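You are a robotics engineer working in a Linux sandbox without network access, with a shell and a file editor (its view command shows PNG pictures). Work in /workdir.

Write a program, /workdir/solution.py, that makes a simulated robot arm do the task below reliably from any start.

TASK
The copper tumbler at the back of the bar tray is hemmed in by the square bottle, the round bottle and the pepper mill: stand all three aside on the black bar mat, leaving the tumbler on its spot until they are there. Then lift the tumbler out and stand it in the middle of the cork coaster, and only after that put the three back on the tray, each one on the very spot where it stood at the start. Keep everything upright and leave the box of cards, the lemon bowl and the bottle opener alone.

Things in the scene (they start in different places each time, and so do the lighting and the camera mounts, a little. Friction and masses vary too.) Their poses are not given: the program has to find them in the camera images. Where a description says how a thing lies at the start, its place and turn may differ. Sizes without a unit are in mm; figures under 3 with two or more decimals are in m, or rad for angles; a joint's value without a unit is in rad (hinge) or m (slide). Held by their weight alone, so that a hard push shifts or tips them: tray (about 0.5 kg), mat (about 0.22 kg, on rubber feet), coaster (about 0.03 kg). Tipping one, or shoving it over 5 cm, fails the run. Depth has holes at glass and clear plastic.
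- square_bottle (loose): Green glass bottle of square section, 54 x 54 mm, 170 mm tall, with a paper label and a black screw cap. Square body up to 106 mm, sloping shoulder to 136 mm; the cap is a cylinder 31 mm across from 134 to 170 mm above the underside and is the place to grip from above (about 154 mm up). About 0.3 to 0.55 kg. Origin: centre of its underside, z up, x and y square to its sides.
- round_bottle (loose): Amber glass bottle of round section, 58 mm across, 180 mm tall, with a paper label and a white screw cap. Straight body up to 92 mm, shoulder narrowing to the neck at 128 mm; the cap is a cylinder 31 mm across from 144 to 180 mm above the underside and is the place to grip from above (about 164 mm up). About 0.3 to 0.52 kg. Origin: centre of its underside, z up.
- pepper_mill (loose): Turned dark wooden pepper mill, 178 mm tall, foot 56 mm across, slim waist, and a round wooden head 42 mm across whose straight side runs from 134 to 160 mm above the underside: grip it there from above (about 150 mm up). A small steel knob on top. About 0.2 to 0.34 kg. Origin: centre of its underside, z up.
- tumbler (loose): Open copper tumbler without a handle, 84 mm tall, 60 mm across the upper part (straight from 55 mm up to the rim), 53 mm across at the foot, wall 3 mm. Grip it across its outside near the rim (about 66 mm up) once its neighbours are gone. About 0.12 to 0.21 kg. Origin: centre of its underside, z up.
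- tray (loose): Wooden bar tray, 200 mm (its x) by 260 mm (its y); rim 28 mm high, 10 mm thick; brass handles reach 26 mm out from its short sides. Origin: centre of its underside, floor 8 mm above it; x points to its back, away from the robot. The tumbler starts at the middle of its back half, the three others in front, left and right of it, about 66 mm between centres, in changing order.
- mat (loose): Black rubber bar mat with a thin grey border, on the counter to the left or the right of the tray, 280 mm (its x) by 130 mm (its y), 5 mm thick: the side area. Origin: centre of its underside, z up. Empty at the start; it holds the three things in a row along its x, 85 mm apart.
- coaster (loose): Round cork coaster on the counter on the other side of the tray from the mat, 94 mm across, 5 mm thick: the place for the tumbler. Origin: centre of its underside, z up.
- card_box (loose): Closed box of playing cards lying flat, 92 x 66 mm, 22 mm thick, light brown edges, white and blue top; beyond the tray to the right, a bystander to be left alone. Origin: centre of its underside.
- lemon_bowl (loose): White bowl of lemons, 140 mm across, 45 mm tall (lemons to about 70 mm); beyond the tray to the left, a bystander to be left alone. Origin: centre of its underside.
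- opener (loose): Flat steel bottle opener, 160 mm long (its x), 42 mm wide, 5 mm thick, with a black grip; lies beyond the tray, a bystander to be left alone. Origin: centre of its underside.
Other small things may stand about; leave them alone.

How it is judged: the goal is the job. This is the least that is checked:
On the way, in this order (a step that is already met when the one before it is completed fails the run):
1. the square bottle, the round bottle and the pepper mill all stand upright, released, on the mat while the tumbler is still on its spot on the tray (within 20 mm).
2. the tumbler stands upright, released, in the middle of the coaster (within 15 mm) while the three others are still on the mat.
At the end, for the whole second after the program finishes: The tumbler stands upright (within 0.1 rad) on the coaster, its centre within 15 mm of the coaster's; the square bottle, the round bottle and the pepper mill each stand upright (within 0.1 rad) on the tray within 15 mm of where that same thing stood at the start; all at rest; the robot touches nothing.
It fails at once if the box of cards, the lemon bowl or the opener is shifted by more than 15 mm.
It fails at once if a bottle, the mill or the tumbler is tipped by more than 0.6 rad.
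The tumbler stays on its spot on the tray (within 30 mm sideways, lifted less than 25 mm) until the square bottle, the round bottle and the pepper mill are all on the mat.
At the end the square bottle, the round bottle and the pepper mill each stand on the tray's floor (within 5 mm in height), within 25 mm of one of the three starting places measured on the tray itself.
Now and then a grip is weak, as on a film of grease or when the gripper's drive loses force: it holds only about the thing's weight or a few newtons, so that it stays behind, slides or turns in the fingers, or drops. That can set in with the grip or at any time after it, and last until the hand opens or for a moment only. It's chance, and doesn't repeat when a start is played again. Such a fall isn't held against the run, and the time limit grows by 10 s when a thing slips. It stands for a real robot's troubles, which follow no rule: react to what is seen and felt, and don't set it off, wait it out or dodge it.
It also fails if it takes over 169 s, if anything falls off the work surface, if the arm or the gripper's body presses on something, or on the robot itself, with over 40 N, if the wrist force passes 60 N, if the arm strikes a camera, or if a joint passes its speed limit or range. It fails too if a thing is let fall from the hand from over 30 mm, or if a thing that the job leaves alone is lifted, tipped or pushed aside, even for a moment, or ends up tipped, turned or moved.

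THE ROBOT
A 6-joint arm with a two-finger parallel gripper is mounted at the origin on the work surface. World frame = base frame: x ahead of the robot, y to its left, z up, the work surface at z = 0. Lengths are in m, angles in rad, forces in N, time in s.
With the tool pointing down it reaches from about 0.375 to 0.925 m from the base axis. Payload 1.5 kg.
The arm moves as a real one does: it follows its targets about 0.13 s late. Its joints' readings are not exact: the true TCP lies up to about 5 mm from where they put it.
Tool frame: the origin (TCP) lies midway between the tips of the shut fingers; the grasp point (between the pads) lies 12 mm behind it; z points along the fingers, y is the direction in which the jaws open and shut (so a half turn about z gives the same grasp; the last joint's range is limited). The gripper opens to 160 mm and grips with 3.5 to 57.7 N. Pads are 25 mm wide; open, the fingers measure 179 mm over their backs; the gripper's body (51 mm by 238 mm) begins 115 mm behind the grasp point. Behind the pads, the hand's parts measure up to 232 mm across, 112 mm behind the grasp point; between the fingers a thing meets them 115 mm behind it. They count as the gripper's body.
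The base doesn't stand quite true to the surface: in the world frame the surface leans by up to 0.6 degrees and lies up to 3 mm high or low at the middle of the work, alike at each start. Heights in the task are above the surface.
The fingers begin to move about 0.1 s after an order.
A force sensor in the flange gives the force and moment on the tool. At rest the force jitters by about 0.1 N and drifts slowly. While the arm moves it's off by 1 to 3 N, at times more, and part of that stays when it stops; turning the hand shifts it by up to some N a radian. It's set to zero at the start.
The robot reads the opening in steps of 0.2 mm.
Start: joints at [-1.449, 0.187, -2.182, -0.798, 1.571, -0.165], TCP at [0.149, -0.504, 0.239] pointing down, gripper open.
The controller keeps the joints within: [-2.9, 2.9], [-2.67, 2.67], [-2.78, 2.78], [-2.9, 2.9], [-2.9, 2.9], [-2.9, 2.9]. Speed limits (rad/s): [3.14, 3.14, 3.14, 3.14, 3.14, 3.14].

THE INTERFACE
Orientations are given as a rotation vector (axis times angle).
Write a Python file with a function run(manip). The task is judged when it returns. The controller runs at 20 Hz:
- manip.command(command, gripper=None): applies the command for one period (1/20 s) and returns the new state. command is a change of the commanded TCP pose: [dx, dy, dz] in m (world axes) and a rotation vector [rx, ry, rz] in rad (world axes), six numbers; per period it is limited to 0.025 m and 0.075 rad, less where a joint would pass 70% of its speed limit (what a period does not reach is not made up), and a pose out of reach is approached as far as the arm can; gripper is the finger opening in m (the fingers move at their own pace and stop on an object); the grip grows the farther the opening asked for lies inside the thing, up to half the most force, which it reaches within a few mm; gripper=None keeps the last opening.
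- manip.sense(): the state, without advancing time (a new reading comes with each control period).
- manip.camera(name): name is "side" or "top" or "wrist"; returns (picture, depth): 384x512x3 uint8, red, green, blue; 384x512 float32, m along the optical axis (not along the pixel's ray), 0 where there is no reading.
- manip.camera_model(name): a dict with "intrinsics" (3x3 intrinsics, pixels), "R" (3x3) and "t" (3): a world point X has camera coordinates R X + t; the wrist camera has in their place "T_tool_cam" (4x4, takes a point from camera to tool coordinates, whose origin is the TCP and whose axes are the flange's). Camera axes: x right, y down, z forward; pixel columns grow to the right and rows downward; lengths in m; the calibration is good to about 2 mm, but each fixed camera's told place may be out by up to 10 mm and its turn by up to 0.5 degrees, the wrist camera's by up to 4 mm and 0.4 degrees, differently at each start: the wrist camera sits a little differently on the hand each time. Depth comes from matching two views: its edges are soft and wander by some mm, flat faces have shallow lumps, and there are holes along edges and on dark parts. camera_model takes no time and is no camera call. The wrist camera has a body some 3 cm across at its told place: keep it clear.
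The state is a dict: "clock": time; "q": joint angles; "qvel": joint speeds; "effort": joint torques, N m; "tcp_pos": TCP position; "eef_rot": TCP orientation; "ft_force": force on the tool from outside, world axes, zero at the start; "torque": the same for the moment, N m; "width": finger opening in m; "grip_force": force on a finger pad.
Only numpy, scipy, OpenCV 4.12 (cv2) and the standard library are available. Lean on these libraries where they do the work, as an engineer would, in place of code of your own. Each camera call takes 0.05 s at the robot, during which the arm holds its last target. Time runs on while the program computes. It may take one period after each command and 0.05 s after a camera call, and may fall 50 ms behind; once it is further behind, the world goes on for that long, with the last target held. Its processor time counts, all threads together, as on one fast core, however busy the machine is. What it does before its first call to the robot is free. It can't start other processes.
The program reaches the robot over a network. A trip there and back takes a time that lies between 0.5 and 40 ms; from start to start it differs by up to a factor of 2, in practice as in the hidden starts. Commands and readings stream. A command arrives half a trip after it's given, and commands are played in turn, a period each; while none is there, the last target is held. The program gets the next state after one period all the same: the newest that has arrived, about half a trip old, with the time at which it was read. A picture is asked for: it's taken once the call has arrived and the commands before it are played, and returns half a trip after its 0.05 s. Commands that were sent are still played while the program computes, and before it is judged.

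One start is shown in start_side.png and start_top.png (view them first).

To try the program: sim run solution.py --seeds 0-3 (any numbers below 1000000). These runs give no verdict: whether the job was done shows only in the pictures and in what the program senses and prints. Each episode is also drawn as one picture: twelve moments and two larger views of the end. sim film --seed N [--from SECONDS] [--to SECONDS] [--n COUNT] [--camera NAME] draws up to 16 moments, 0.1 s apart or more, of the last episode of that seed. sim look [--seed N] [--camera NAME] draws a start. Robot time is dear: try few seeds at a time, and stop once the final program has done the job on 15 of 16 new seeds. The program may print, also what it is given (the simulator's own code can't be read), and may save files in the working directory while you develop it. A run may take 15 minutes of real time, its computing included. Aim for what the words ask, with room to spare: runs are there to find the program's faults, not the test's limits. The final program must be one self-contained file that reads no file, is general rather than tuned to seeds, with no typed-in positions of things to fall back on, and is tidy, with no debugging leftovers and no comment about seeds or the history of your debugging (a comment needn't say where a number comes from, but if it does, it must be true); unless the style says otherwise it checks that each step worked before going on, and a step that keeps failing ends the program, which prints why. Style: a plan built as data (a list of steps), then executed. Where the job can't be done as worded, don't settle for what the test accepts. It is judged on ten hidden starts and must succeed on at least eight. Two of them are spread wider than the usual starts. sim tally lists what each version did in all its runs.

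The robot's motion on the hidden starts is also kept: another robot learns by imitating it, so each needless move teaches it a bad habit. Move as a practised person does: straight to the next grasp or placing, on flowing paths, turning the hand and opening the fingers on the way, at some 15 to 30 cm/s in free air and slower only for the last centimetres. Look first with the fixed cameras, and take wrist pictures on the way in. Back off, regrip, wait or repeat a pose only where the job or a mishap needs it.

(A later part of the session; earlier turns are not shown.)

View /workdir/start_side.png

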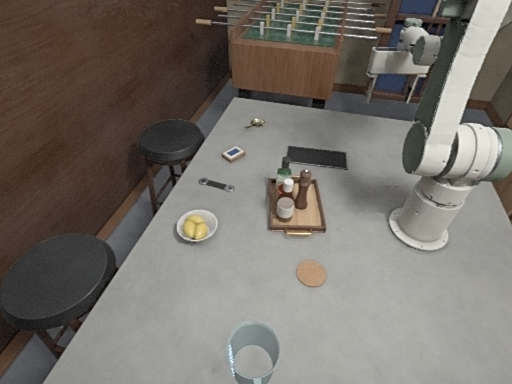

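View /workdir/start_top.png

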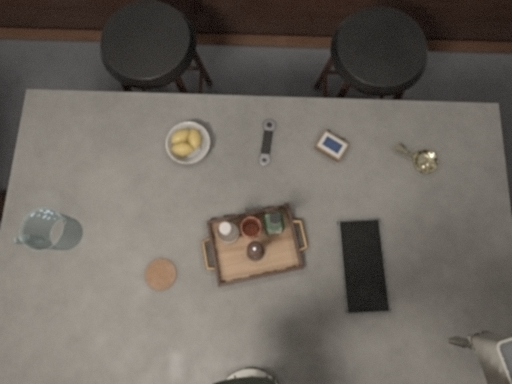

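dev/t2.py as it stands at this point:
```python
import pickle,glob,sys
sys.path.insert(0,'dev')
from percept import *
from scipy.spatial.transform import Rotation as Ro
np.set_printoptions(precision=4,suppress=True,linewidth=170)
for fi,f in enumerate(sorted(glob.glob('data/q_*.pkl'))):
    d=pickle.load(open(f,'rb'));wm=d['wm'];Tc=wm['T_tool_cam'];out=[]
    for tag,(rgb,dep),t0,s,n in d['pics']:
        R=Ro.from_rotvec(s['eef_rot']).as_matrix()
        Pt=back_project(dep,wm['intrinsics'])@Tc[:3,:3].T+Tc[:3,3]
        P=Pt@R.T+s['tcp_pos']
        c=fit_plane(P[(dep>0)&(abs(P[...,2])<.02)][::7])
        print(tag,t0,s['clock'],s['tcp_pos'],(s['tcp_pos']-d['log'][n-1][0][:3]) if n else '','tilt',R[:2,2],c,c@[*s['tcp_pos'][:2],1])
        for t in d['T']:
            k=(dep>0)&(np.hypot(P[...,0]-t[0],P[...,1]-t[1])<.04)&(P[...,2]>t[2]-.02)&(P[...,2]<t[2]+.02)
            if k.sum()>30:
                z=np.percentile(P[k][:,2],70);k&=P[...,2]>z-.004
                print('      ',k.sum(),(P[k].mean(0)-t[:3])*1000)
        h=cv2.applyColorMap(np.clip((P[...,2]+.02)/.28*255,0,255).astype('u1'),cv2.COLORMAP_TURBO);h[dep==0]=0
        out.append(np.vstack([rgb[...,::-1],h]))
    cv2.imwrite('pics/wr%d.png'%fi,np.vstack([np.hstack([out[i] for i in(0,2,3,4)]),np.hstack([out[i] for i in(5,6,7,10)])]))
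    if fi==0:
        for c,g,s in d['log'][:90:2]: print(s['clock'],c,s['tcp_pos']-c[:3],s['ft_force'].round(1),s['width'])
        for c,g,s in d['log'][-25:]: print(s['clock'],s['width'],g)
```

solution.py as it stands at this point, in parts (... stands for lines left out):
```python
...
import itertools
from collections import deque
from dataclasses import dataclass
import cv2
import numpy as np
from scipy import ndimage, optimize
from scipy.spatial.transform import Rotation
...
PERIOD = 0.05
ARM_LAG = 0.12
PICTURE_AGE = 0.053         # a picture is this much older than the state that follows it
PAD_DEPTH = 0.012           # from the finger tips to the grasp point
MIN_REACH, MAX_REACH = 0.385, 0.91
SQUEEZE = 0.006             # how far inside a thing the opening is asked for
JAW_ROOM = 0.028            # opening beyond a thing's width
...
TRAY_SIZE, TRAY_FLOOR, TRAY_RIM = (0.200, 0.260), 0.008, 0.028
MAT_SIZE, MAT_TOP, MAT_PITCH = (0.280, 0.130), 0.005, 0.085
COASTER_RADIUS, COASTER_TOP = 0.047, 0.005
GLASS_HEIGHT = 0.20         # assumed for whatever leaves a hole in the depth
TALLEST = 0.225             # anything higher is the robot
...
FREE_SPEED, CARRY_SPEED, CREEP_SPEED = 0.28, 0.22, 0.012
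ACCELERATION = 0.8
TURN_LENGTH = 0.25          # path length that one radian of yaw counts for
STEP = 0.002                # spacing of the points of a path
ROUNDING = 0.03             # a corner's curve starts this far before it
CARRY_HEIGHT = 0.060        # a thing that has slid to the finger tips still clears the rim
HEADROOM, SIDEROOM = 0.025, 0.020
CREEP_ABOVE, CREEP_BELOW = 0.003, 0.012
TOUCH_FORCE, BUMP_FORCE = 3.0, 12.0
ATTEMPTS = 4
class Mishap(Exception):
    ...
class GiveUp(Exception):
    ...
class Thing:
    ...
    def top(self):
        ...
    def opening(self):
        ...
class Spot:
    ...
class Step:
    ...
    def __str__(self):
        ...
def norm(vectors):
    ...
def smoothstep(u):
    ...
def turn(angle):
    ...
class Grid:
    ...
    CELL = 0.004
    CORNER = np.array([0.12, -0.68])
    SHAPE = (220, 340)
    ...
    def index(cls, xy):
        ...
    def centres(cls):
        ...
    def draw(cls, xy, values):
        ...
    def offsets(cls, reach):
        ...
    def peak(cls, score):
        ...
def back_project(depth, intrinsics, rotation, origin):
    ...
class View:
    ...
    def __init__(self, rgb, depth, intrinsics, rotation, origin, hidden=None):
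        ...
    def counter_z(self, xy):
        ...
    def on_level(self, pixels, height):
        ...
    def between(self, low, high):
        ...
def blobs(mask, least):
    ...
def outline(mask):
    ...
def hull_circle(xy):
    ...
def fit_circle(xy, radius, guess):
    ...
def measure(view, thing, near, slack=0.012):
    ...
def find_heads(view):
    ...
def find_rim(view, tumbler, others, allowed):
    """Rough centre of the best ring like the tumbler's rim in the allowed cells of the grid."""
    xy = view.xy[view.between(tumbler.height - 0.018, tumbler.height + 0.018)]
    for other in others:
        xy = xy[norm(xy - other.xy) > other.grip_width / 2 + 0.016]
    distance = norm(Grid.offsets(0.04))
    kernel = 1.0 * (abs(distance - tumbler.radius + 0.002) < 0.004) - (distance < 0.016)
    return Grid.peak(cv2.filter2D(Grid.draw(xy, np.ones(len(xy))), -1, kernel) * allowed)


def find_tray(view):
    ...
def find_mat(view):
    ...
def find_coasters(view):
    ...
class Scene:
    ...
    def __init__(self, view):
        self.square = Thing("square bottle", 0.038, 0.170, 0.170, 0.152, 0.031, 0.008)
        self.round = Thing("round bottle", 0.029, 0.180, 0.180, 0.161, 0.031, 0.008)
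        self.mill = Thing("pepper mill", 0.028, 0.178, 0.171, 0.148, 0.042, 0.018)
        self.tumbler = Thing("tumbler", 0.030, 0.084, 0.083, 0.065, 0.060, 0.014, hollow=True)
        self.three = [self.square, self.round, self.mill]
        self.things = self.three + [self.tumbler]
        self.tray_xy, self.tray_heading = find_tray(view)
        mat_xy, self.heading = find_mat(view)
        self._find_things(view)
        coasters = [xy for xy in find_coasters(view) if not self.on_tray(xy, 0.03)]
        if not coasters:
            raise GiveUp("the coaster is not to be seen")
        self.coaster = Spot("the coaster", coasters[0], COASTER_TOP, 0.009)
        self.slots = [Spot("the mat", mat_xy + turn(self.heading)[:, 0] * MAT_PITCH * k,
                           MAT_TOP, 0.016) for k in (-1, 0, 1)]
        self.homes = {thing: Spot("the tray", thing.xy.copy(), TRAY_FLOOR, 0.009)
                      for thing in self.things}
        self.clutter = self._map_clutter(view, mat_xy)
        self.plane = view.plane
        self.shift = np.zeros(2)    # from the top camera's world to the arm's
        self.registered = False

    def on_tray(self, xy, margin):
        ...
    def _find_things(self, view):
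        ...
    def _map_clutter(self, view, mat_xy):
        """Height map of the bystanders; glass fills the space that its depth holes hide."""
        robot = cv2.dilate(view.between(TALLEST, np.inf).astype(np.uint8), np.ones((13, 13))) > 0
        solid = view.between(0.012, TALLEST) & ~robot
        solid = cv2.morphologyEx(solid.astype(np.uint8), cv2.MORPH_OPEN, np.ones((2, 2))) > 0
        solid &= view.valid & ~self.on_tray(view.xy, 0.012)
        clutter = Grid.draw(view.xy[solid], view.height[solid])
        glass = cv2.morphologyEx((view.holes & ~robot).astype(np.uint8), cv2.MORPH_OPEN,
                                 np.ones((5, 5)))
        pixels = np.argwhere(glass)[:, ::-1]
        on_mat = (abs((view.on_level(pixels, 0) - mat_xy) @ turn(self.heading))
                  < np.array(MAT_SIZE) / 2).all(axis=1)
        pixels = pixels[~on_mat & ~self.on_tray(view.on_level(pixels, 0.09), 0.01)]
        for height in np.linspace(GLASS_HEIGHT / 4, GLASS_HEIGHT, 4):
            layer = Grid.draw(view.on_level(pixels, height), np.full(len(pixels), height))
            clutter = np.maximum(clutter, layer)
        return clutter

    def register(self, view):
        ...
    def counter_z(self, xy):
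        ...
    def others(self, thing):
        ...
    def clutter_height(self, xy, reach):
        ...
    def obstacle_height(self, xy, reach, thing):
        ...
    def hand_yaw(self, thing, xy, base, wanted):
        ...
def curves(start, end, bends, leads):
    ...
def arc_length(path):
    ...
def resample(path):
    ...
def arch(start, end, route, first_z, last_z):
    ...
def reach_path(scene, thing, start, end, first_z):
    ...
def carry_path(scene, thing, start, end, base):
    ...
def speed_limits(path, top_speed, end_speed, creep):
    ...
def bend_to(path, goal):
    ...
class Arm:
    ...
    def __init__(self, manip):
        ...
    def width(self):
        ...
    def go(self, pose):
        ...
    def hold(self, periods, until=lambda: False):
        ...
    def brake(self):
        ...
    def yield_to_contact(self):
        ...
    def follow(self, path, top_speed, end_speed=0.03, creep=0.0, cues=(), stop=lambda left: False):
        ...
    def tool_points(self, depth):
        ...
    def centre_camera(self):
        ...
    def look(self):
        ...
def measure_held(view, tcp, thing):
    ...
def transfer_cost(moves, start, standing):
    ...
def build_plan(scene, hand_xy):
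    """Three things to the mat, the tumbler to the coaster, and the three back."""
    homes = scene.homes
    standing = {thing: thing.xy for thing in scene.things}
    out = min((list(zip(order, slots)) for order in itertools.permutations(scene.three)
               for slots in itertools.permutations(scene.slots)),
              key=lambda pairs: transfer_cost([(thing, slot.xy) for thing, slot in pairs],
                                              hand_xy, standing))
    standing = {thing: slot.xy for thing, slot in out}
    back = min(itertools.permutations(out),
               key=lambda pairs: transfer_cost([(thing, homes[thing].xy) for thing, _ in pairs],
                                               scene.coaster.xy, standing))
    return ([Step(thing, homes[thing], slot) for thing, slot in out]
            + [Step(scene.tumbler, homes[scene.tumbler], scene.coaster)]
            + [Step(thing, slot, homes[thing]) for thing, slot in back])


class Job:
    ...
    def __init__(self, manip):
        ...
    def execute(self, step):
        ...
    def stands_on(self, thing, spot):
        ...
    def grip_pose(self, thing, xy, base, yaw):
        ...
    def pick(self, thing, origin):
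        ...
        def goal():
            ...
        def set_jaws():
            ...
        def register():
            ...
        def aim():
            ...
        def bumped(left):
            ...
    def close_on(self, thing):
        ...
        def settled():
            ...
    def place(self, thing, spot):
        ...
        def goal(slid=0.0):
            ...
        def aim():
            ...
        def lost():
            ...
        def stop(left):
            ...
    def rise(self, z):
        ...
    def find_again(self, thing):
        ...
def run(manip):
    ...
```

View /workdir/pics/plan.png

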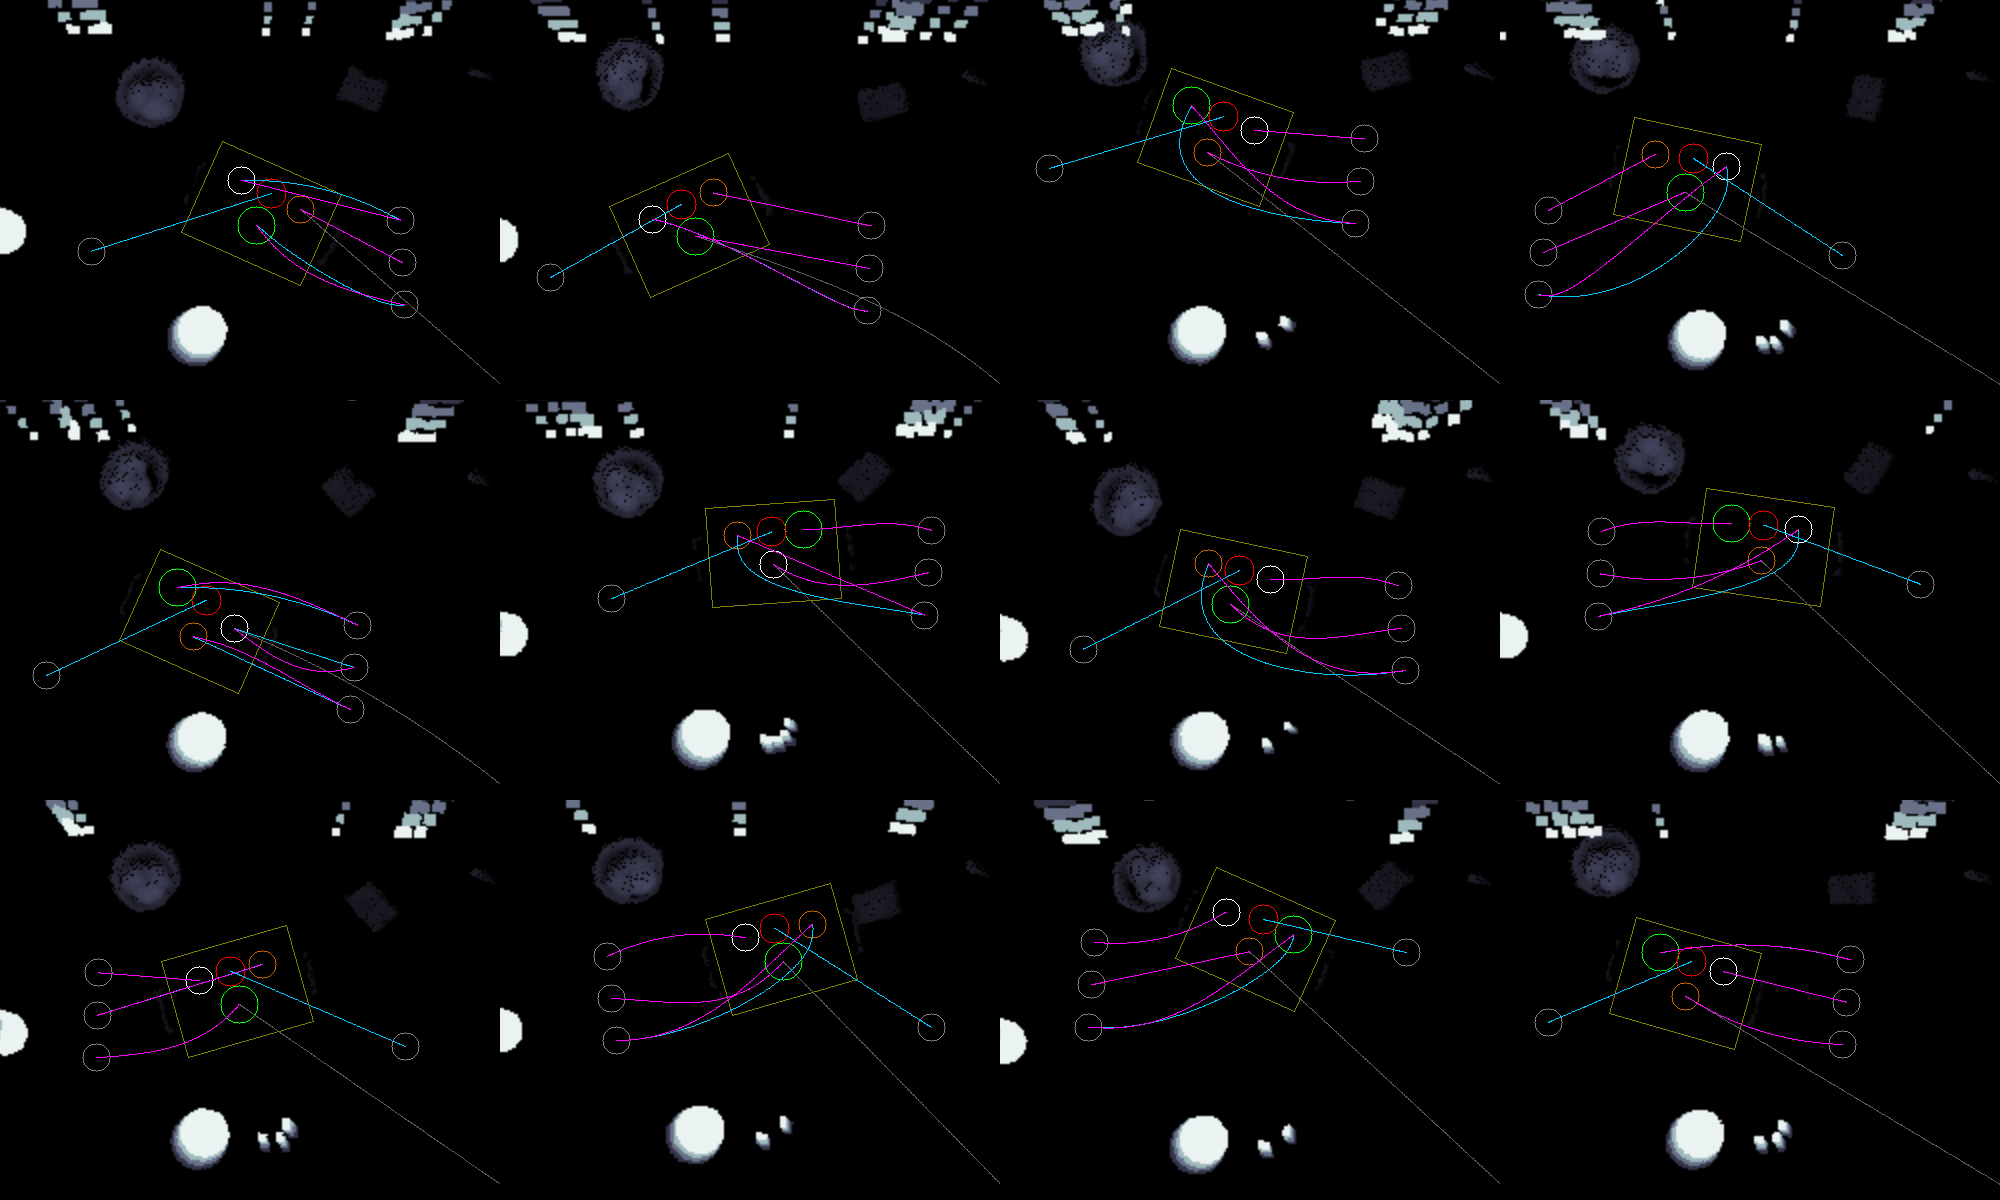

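```bash
cd /workdir; cat > dev/t4.py <<'E'
import pickle,glob,sys,time
sys.path.insert(0,'/workdir')
from solution import *
import solution
np.set_printoptions(precision=3,suppress=True,linewidth=170)
out=[];om=solution.measure
def mm(v,t,near,slack):
    k=v.valid&(norm(v.xy-near)<.036);r,c=np.argwhere(k&(v.height>.05)).mean(0).astype(int)
    print(near,om(v,t,near,slack),np.percentile(v.height[k&(v.height>.03)],[50,70,85,95]))
    h=cv2.applyColorMap(np.clip(v.height/.12*255,0,255).astype('u1'),cv2.COLORMAP_TURBO);h[v.holes]=0
    out.append(np.vstack([cv2.resize(a[r-25:r+25,c-25:c+25],None,fx=5,fy=5,interpolation=0) for a in(v.rgb[...,::-1],h)]))
    return near,0
solution.measure=mm
for f in sorted(glob.glob('data/p_*.pkl')):
    d=pickle.load(open(f,'rb'));m=d['top_m'];R=m['R'].T
    Scene(View(*d['top'],m['intrinsics'],R,-R@m['t']))
cv2.imwrite('pics/d.png',np.vstack([np.hstack(out[:7]),np.hstack(out[7:14])]))
E
python3 dev/t4.py
```

View /workdir/pics/d.png

```text
[ 0.532 -0.044] (array([ 0.532, -0.044]), np.float32(-0.010666706)) [0.053 0.06  0.066 0.071]
[0.512 0.136] (array([0.51 , 0.136]), np.float32(-0.010255016)) [0.056 0.062 0.067 0.072]
[0.684 0.052] (array([0.685, 0.052]), np.float32(-0.005534008)) [0.061 0.07  0.074 0.078]
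[0.604 0.112] (array([0.602, 0.112]), np.float32(-0.009526424)) [0.055 0.064 0.07  0.073]
[0.52  0.084] (array([0.519, 0.085]), np.float32(-0.0031993538)) [0.056 0.064 0.07  0.079]
[ 0.656 -0.044] (array([ 0.655, -0.045]), np.float32(-0.005381249)) [0.058 0.069 0.073 0.082]
[0.58 0.02] (array([0.578, 0.02 ]), np.float32(-0.008486733)) [0.06  0.067 0.071 0.075]
[ 0.668 -0.028] (array([ 0.669, -0.029]), np.float32(-0.007490821)) [0.056 0.065 0.072 0.076]
[0.576 0.036] (array([0.577, 0.037]), np.float32(-0.008918464)) [0.058 0.066 0.071 0.074]
[ 0.664 -0.052] (array([ 0.663, -0.05 ]), np.float32(-0.0048187375)) [0.057 0.068 0.073 0.078]
[0.508 0.144] None [0.055 0.062 0.067 0.071]
[ 0.68  -0.032] (array([ 0.68 , -0.029]), np.float32(-0.004599631)) [0.059 0.067 0.074 0.08 ]
[0.596 0.116] (array([0.596, 0.116]), np.float32(-0.003491886)) [0.058 0.068 0.072 0.08 ]
[0.58  0.024] None [0.054 0.062 0.069 0.073]
```

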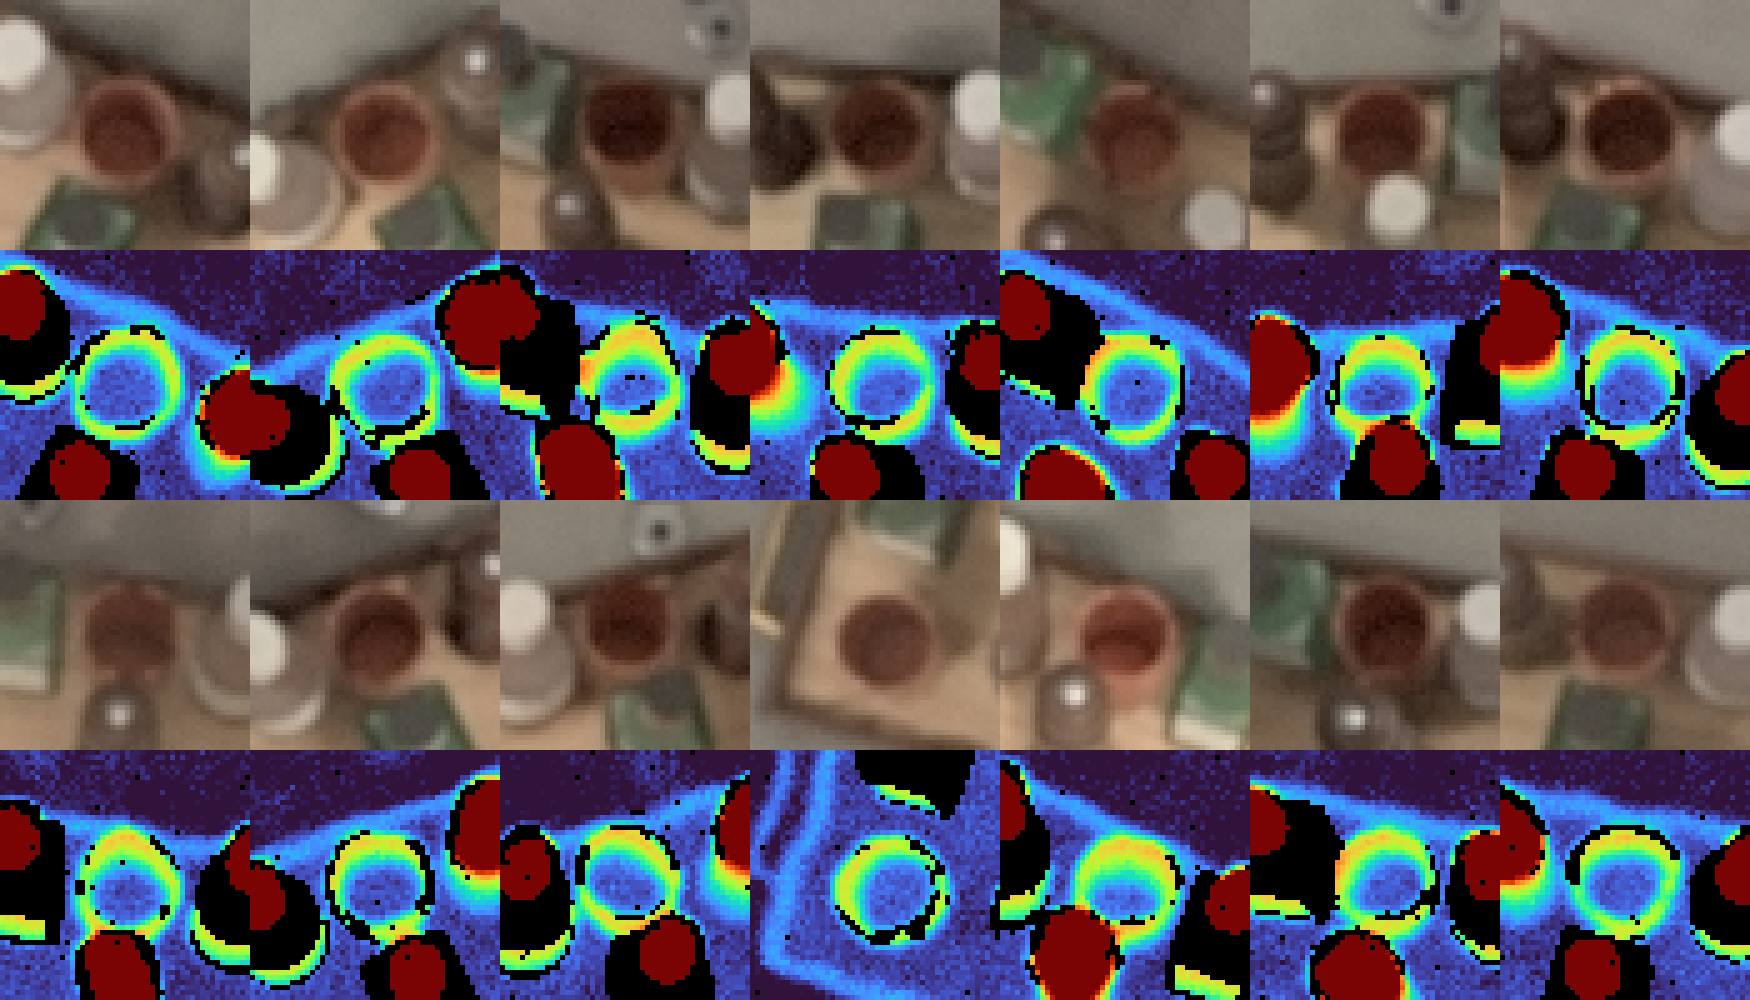

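```bash
cd /workdir; python3 - <<'E'
s=open('/workdir/solution.py').read()
s=s.replace("view.between(tumbler.height - 0.018, tumbler.height + 0.018)","view.between(tumbler.crown - tumbler.band, tumbler.crown + 0.02)")
s=s.replace("0.084, 0.083, 0.065, 0.060, 0.014","0.084, 0.078, 0.065, 0.060, 0.028")
s=s.replace("""        glass = cv2.morphologyEx((view.holes & ~robot).astype(np.uint8), cv2.MORPH_OPEN,
                                 np.ones((5, 5)))
""","""        beyond = cv2.dilate(view.between(-np.inf, -0.05).astype(np.uint8), np.ones((13, 13))) > 0
        glass = cv2.morphologyEx((view.holes & ~robot & ~beyond).astype(np.uint8), cv2.MORPH_OPEN,
                                 np.ones((4, 4)))
""")
s=s.replace("""    out = min((list(zip(order, slots)) for order in itertools.permutations(scene.three)
               for slots in itertools.permutations(scene.slots)),""","""    across = turn(scene.heading)[:, 1]
    order = sorted(scene.three, key=lambda thing: abs((thing.xy - scene.slots[1].xy) @ across))
    out = min((list(zip(order, slots)) for slots in itertools.permutations(scene.slots)),""")
s=s.replace("""    standing = {thing: slot.xy for thing, slot in out}
    back = min(itertools.permutations(out),
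               key=lambda pairs: transfer_cost([(thing, homes[thing].xy) for thing, _ in pairs],
                                               scene.coaster.xy, standing))
""","").replace("for thing, slot in back])","for thing, slot in reversed(out)])")
open('/workdir/solution.py','w').write(s)
E
OMP_NUM_THREADS=1 python3 dev/off.py
cat > dev/t5.py <<'E'
import pickle,glob,sys,time
sys.path.insert(0,'/workdir')
from solution import *
np.set_printoptions(precision=1,suppress=True,linewidth=170)
class M:
    def sense(s):return s.s
    def camera(s,n):return s.im
    def camera_model(s,n):return s.wm
for f in sorted(glob.glob('data/q_*.pkl')):
    d=pickle.load(open(f,'rb'));m=d['top_m'];R=m['R'].T
    sc=Scene(View(*d['top'],m['intrinsics'],R,-R@m['t']));k=M();k.wm=d['wm']
    for tag,im,t0,s,n in d['pics']:
        k.s,k.im=s,im
        if tag=='start':a=Arm(k);a.centre_camera();continue
        if tag=='moving':continue
        t=time.process_time();v,_=a.look();t1=time.process_time()
        if not sc.registered:sc.register(v);print(sc.shift*1000)
        r=[measure(v,t,t.xy) for t in sc.things];t2=time.process_time();c=[(c-sc.coaster.xy)*1000 for c in find_coasters(v)]
        print(tag,*[None if x is None else np.r_[x[0]-t.xy,x[1]]*1000 for x,t in zip(r,sc.things)],c,'%.3f %.3f %.3f'%(t1-t,t2-t1,time.process_time()-t2))
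E
OMP_NUM_THREADS=1 python3 dev/t5.py
```

```text
0.21 0.00 0.019 ['pep 239/52', 'squ 217/52', 'rou 226/109', 'tum 236/52 Y0.0,0.3', 'rou 220/55', 'squ 225/55', 'pep 222/55']
0.21 0.00 0.018 ['pep 239/52', 'squ 208/52', 'rou 218/109', 'tum 217/53 Y-0.0,0.2', 'rou 210/57', 'squ 217/57', 'pep 212/56']
0.19 0.00 0.018 ['rou 239/52', 'pep 233/53', 'squ 226/52', 'tum 235/52', 'squ 218/57', 'pep 231/55', 'rou 231/56']
0.19 0.00 0.018 ['pep 239/52', 'squ 209/52', 'rou 219/52', 'tum 228/52', 'rou 211/57', 'squ 219/56', 'pep 214/56']
0.20 0.00 0.018 ['rou 239/52', 'pep 215/53', 'squ 207/109', 'tum 218/52', 'squ 211/55', 'pep 213/55', 'rou 214/55']
0.19 0.00 0.019 ['squ 239/54', 'rou 230/54', 'pep 229/54', 'tum 229/52', 'pep 224/55', 'rou 230/55', 'squ 229/55']
0.21 0.00 0.019 ['rou 239/53', 'squ 223/53', 'pep 224/109', 'tum 223/52 Y0.1,0.6', 'pep 217/56', 'squ 214/55', 'rou 224/55']
0.20 0.00 0.020 ['squ 239/52', 'pep 224/52', 'rou 227/52', 'tum 223/54', 'rou 216/60', 'pep 226/58', 'squ 213/57']
0.21 0.00 0.018 ['rou 239/52', 'squ 225/52', 'pep 227/52', 'tum 234/52', 'pep 219/57', 'squ 216/56', 'rou 225/56']
0.18 0.00 0.019 ['rou 239/52', 'squ 219/52', 'pep 222/52', 'tum 219/52', 'pep 213/58', 'squ 211/57', 'rou 220/56']
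0.21 0.00 0.019 ['squ 239/52', 'rou 219/53', 'pep 218/53', 'tum 226/52', 'pep 213/55', 'rou 217/55', 'squ 218/55']
0.19 0.00 0.018 ['rou 239/52', 'pep 225/52', 'squ 219/52', 'tum 227/53', 'squ 210/57', 'pep 221/56', 'rou 222/56']
0.19 0.00 0.019 ['rou 239/52', 'pep 223/52', 'squ 217/52', 'tum 216/52', 'squ 218/56', 'pep 219/56', 'rou 221/56']
0.19 0.00 0.018 ['rou 239/52', 'squ 226/52', 'pep 228/52', 'tum 226/52 Y-0.1,0.1', 'pep 220/57', 'squ 217/55', 'rou 227/55']
[-5.5  1.4]
hover30 [ 0.6 -1.4  8.2] [-0.7 -0.3  8.5] [ 1.6 -0.9  8.1] [-0.3  1.   6.5] [array([ 2.2, -2.2])] 0.006 0.009 0.008
hover25 [-0.5 -1.5  8.3] [-0.7 -0.9  8.5] [ 1.3 -1.7  8. ] [-0.2  0.7  8.4] [array([ 2.1, -3.3])] 0.005 0.004 0.008
hover25 None [-0.6 -0.5  8.4] [ 1.3 -2.3  7.9] [-0.  -1.2  9.1] [] 0.005 0.005 0.009
hover25 [-0.7 -1.6  8. ] [-0.5 -0.9  8.3] [ 0.5 -2.3  6.8] [0.4 0.3 8.2] [array([ 2.4, -2.6]), array([ 332.2, -542.2])] 0.005 0.005 0.011
hover22 [-1.5 -1.9  8.1] [-1.2 -0.8  8.3] [ 0.6 -2.7  6. ] [-0.4  0.2  9.4] [array([ 2.6, -2.8]), array([ 331.2, -542. ])] 0.004 0.005 0.011
hover25r [-1.3 -3.2  8.3] [ 0.3 -3.2  8.3] [ 0.8 -6.   6.9] [-0.1 -1.8  9. ] [] 0.004 0.005 0.005
hover25r [ 2.8 -0.7  8.4] [ 2.  -0.2  8.4] [ 4.  -1.1  9.5] [2.6 0.  8. ] [] 0.004 0.005 0.005
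narrow None [-0.6 -1.   8.3] [ 1.  -2.6  6.2] [0.3 0.4 9.1] [array([ 2.4, -2.6])] 0.003 0.004 0.009
[  7.7 -10.8]
hover30 [-0.5 -0.2  8.5] [0.4 0.5 8.4] [ 1.4 -0.4  8.8] [-1.1 -1.   6.8] [array([ 1.3, -2.2])] 0.006 0.007 0.007
hover25 [-0.8 -1.1  8.3] [ 0.3 -0.   8.3] [ 1.5 -0.3  9.5] [-0.9 -1.6  8.2] [array([ 1.5, -2.7])] 0.004 0.005 0.007
hover25 [-1.3 -1.3  8.3] [-0.2  0.1  8.2] [ 1.9 -1.2  8.4] [ 0.2 -2.2  9.2] [array([ 1.9, -3.1])] 0.004 0.006 0.008
hover25 [-1.1 -0.7  8.2] [0.  0.4 8.4] [ 1.3 -0.9  7.2] [-0.5  0.4  9.1] [array([ 1.6, -1.4])] 0.005 0.005 0.011
hover22 [-1.5 -1.3  8.2] [0.  0.2 8.3] [ 1.1 -1.   7.4] [-0.5 -0.4  9.9] [array([ 1.5, -1.8])] 0.004 0.005 0.011
hover25r [ 0.1 -2.3  8.3] [ 1.3 -0.7  8.4] None [ 0.7 -0.6  8.7] [array([ 3.3, -4.2])] 0.004 0.004 0.007
hover25r [0.1 0.8 8.5] [1.3 1.5 8.4] [2.3 0.7 7.8] [-1.6  0.9  8.7] [] 0.004 0.005 0.006
narrow [-0.7 -0.9  8.4] [0.1 0.1 8.4] [ 1.1 -0.6  6.8] [-0.5  0.3  9.3] [array([ 1.2, -1.8])] 0.004 0.005 0.010
```

```bash
cd /workdir; cat > dev/tail.py <<'E'

import pickle as _p, time as _t, os as _os
_run=run
class _Rec:
    def __init__(s,m): s.m=m;s.log=[];s.pics=[];s.ev=[]
    def command(s,c,g=None):
        st=s.m.command(c,g);s.log.append((list(c),g,st));return st
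    def sense(s):return s.m.sense()
    def camera_model(s,n):return s.m.camera_model(n)
    def camera(s,n):
        b=s.m.sense();im=s.m.camera(n);s.pics.append((n,im,b,s.m.sense()));return im
_R=[None]
def _wrap(name):
    f=globals()[name]
    def g(*a,**k):
        r=f(*a,**k);t=_R[0].sense()['clock']
        if name=='measure': _R[0].ev.append((t,name,a[1].name,None if r is None else np.round(np.r_[r[0]-a[2],r[1]]*1000,1),None if r is None else r[0].copy()))
        elif name=='measure_held': _R[0].ev.append((t,name,a[2].name,None if r is None else round(float(a[2].crown-a[2].grip_height+PAD_DEPTH-r)*1000,1)))
        else: _R[0].ev.append((t,name,np.round(r,4)))
        return r
    globals()[name]=g
for _n in('measure','measure_held','find_coasters'):_wrap(_n)
def run(manip):
    r=_R[0]=_Rec(manip)
    try:_run(r)
    finally:
        n=len(r.log);r.camera('top');r.camera('side')
        name="/workdir/data/r_%d.pkl"%(_t.time()*1000);print(name)
        _p.dump(dict(log=r.log,pics=r.pics,ev=r.ev,m={c:manip.camera_model(c) for c in('top','wrist','side')}),open(name,'wb'))
E
cat > dev/go.sh <<'E'
cd /workdir; cat solution.py dev/tail.py > dev/rec.py; sim run dev/rec.py --seeds $1
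E
cat > dev/show.py <<'E'
import pickle,sys,numpy as np
np.set_printoptions(precision=1,suppress=True,linewidth=170)
d=pickle.load(open(sys.argv[1],'rb'))
if len(sys.argv)==2:
    for e in d['ev']:print('%.2f'%e[0],*e[1:4], np.array(e[4])*1000 if len(e)>4 and e[4] is not None else '')
else:
    for c,g,s in d['log']:
        if float(sys.argv[2])<=s['clock']<=float(sys.argv[3]):print('%.2f'%s['clock'],np.array(c[:3])*1000,s['tcp_pos']*1000,'F',s['ft_force'],'w %.1f g %.1f'%(s['width']*1000,s['grip_force']),g)
E
bash dev/go.sh 0-1
```

```text
seed 0: ran (13.62 s, 0.17 s of it while the program computed)
  peaks (forces smoothed over 0.04 s; joint_speed as a share of its limit): {'wrist_N': 10.83, 'joint_speed': 0.27}
  printed:
    12.2 s, square bottle from the tray to the mat: it is not seen standing after the release
    stopped: todo
    /workdir/data/r_1799222376430.pkl
seed 1: ran (14.97 s, 0.17 s of it while the program computed)
  peaks (forces smoothed over 0.04 s; joint_speed as a share of its limit): {'wrist_N': 11.87, 'joint_speed': 0.25}
  printed:
    13.6 s, square bottle from the tray to the mat: it is not seen standing after the release
    stopped: todo
    /workdir/data/r_1799222378331.pkl
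seed 0 drawn, picture: /workdir/pics/film_18_0.png
seed 1 drawn, picture: /workdir/pics/film_18_1.png
2 run
```

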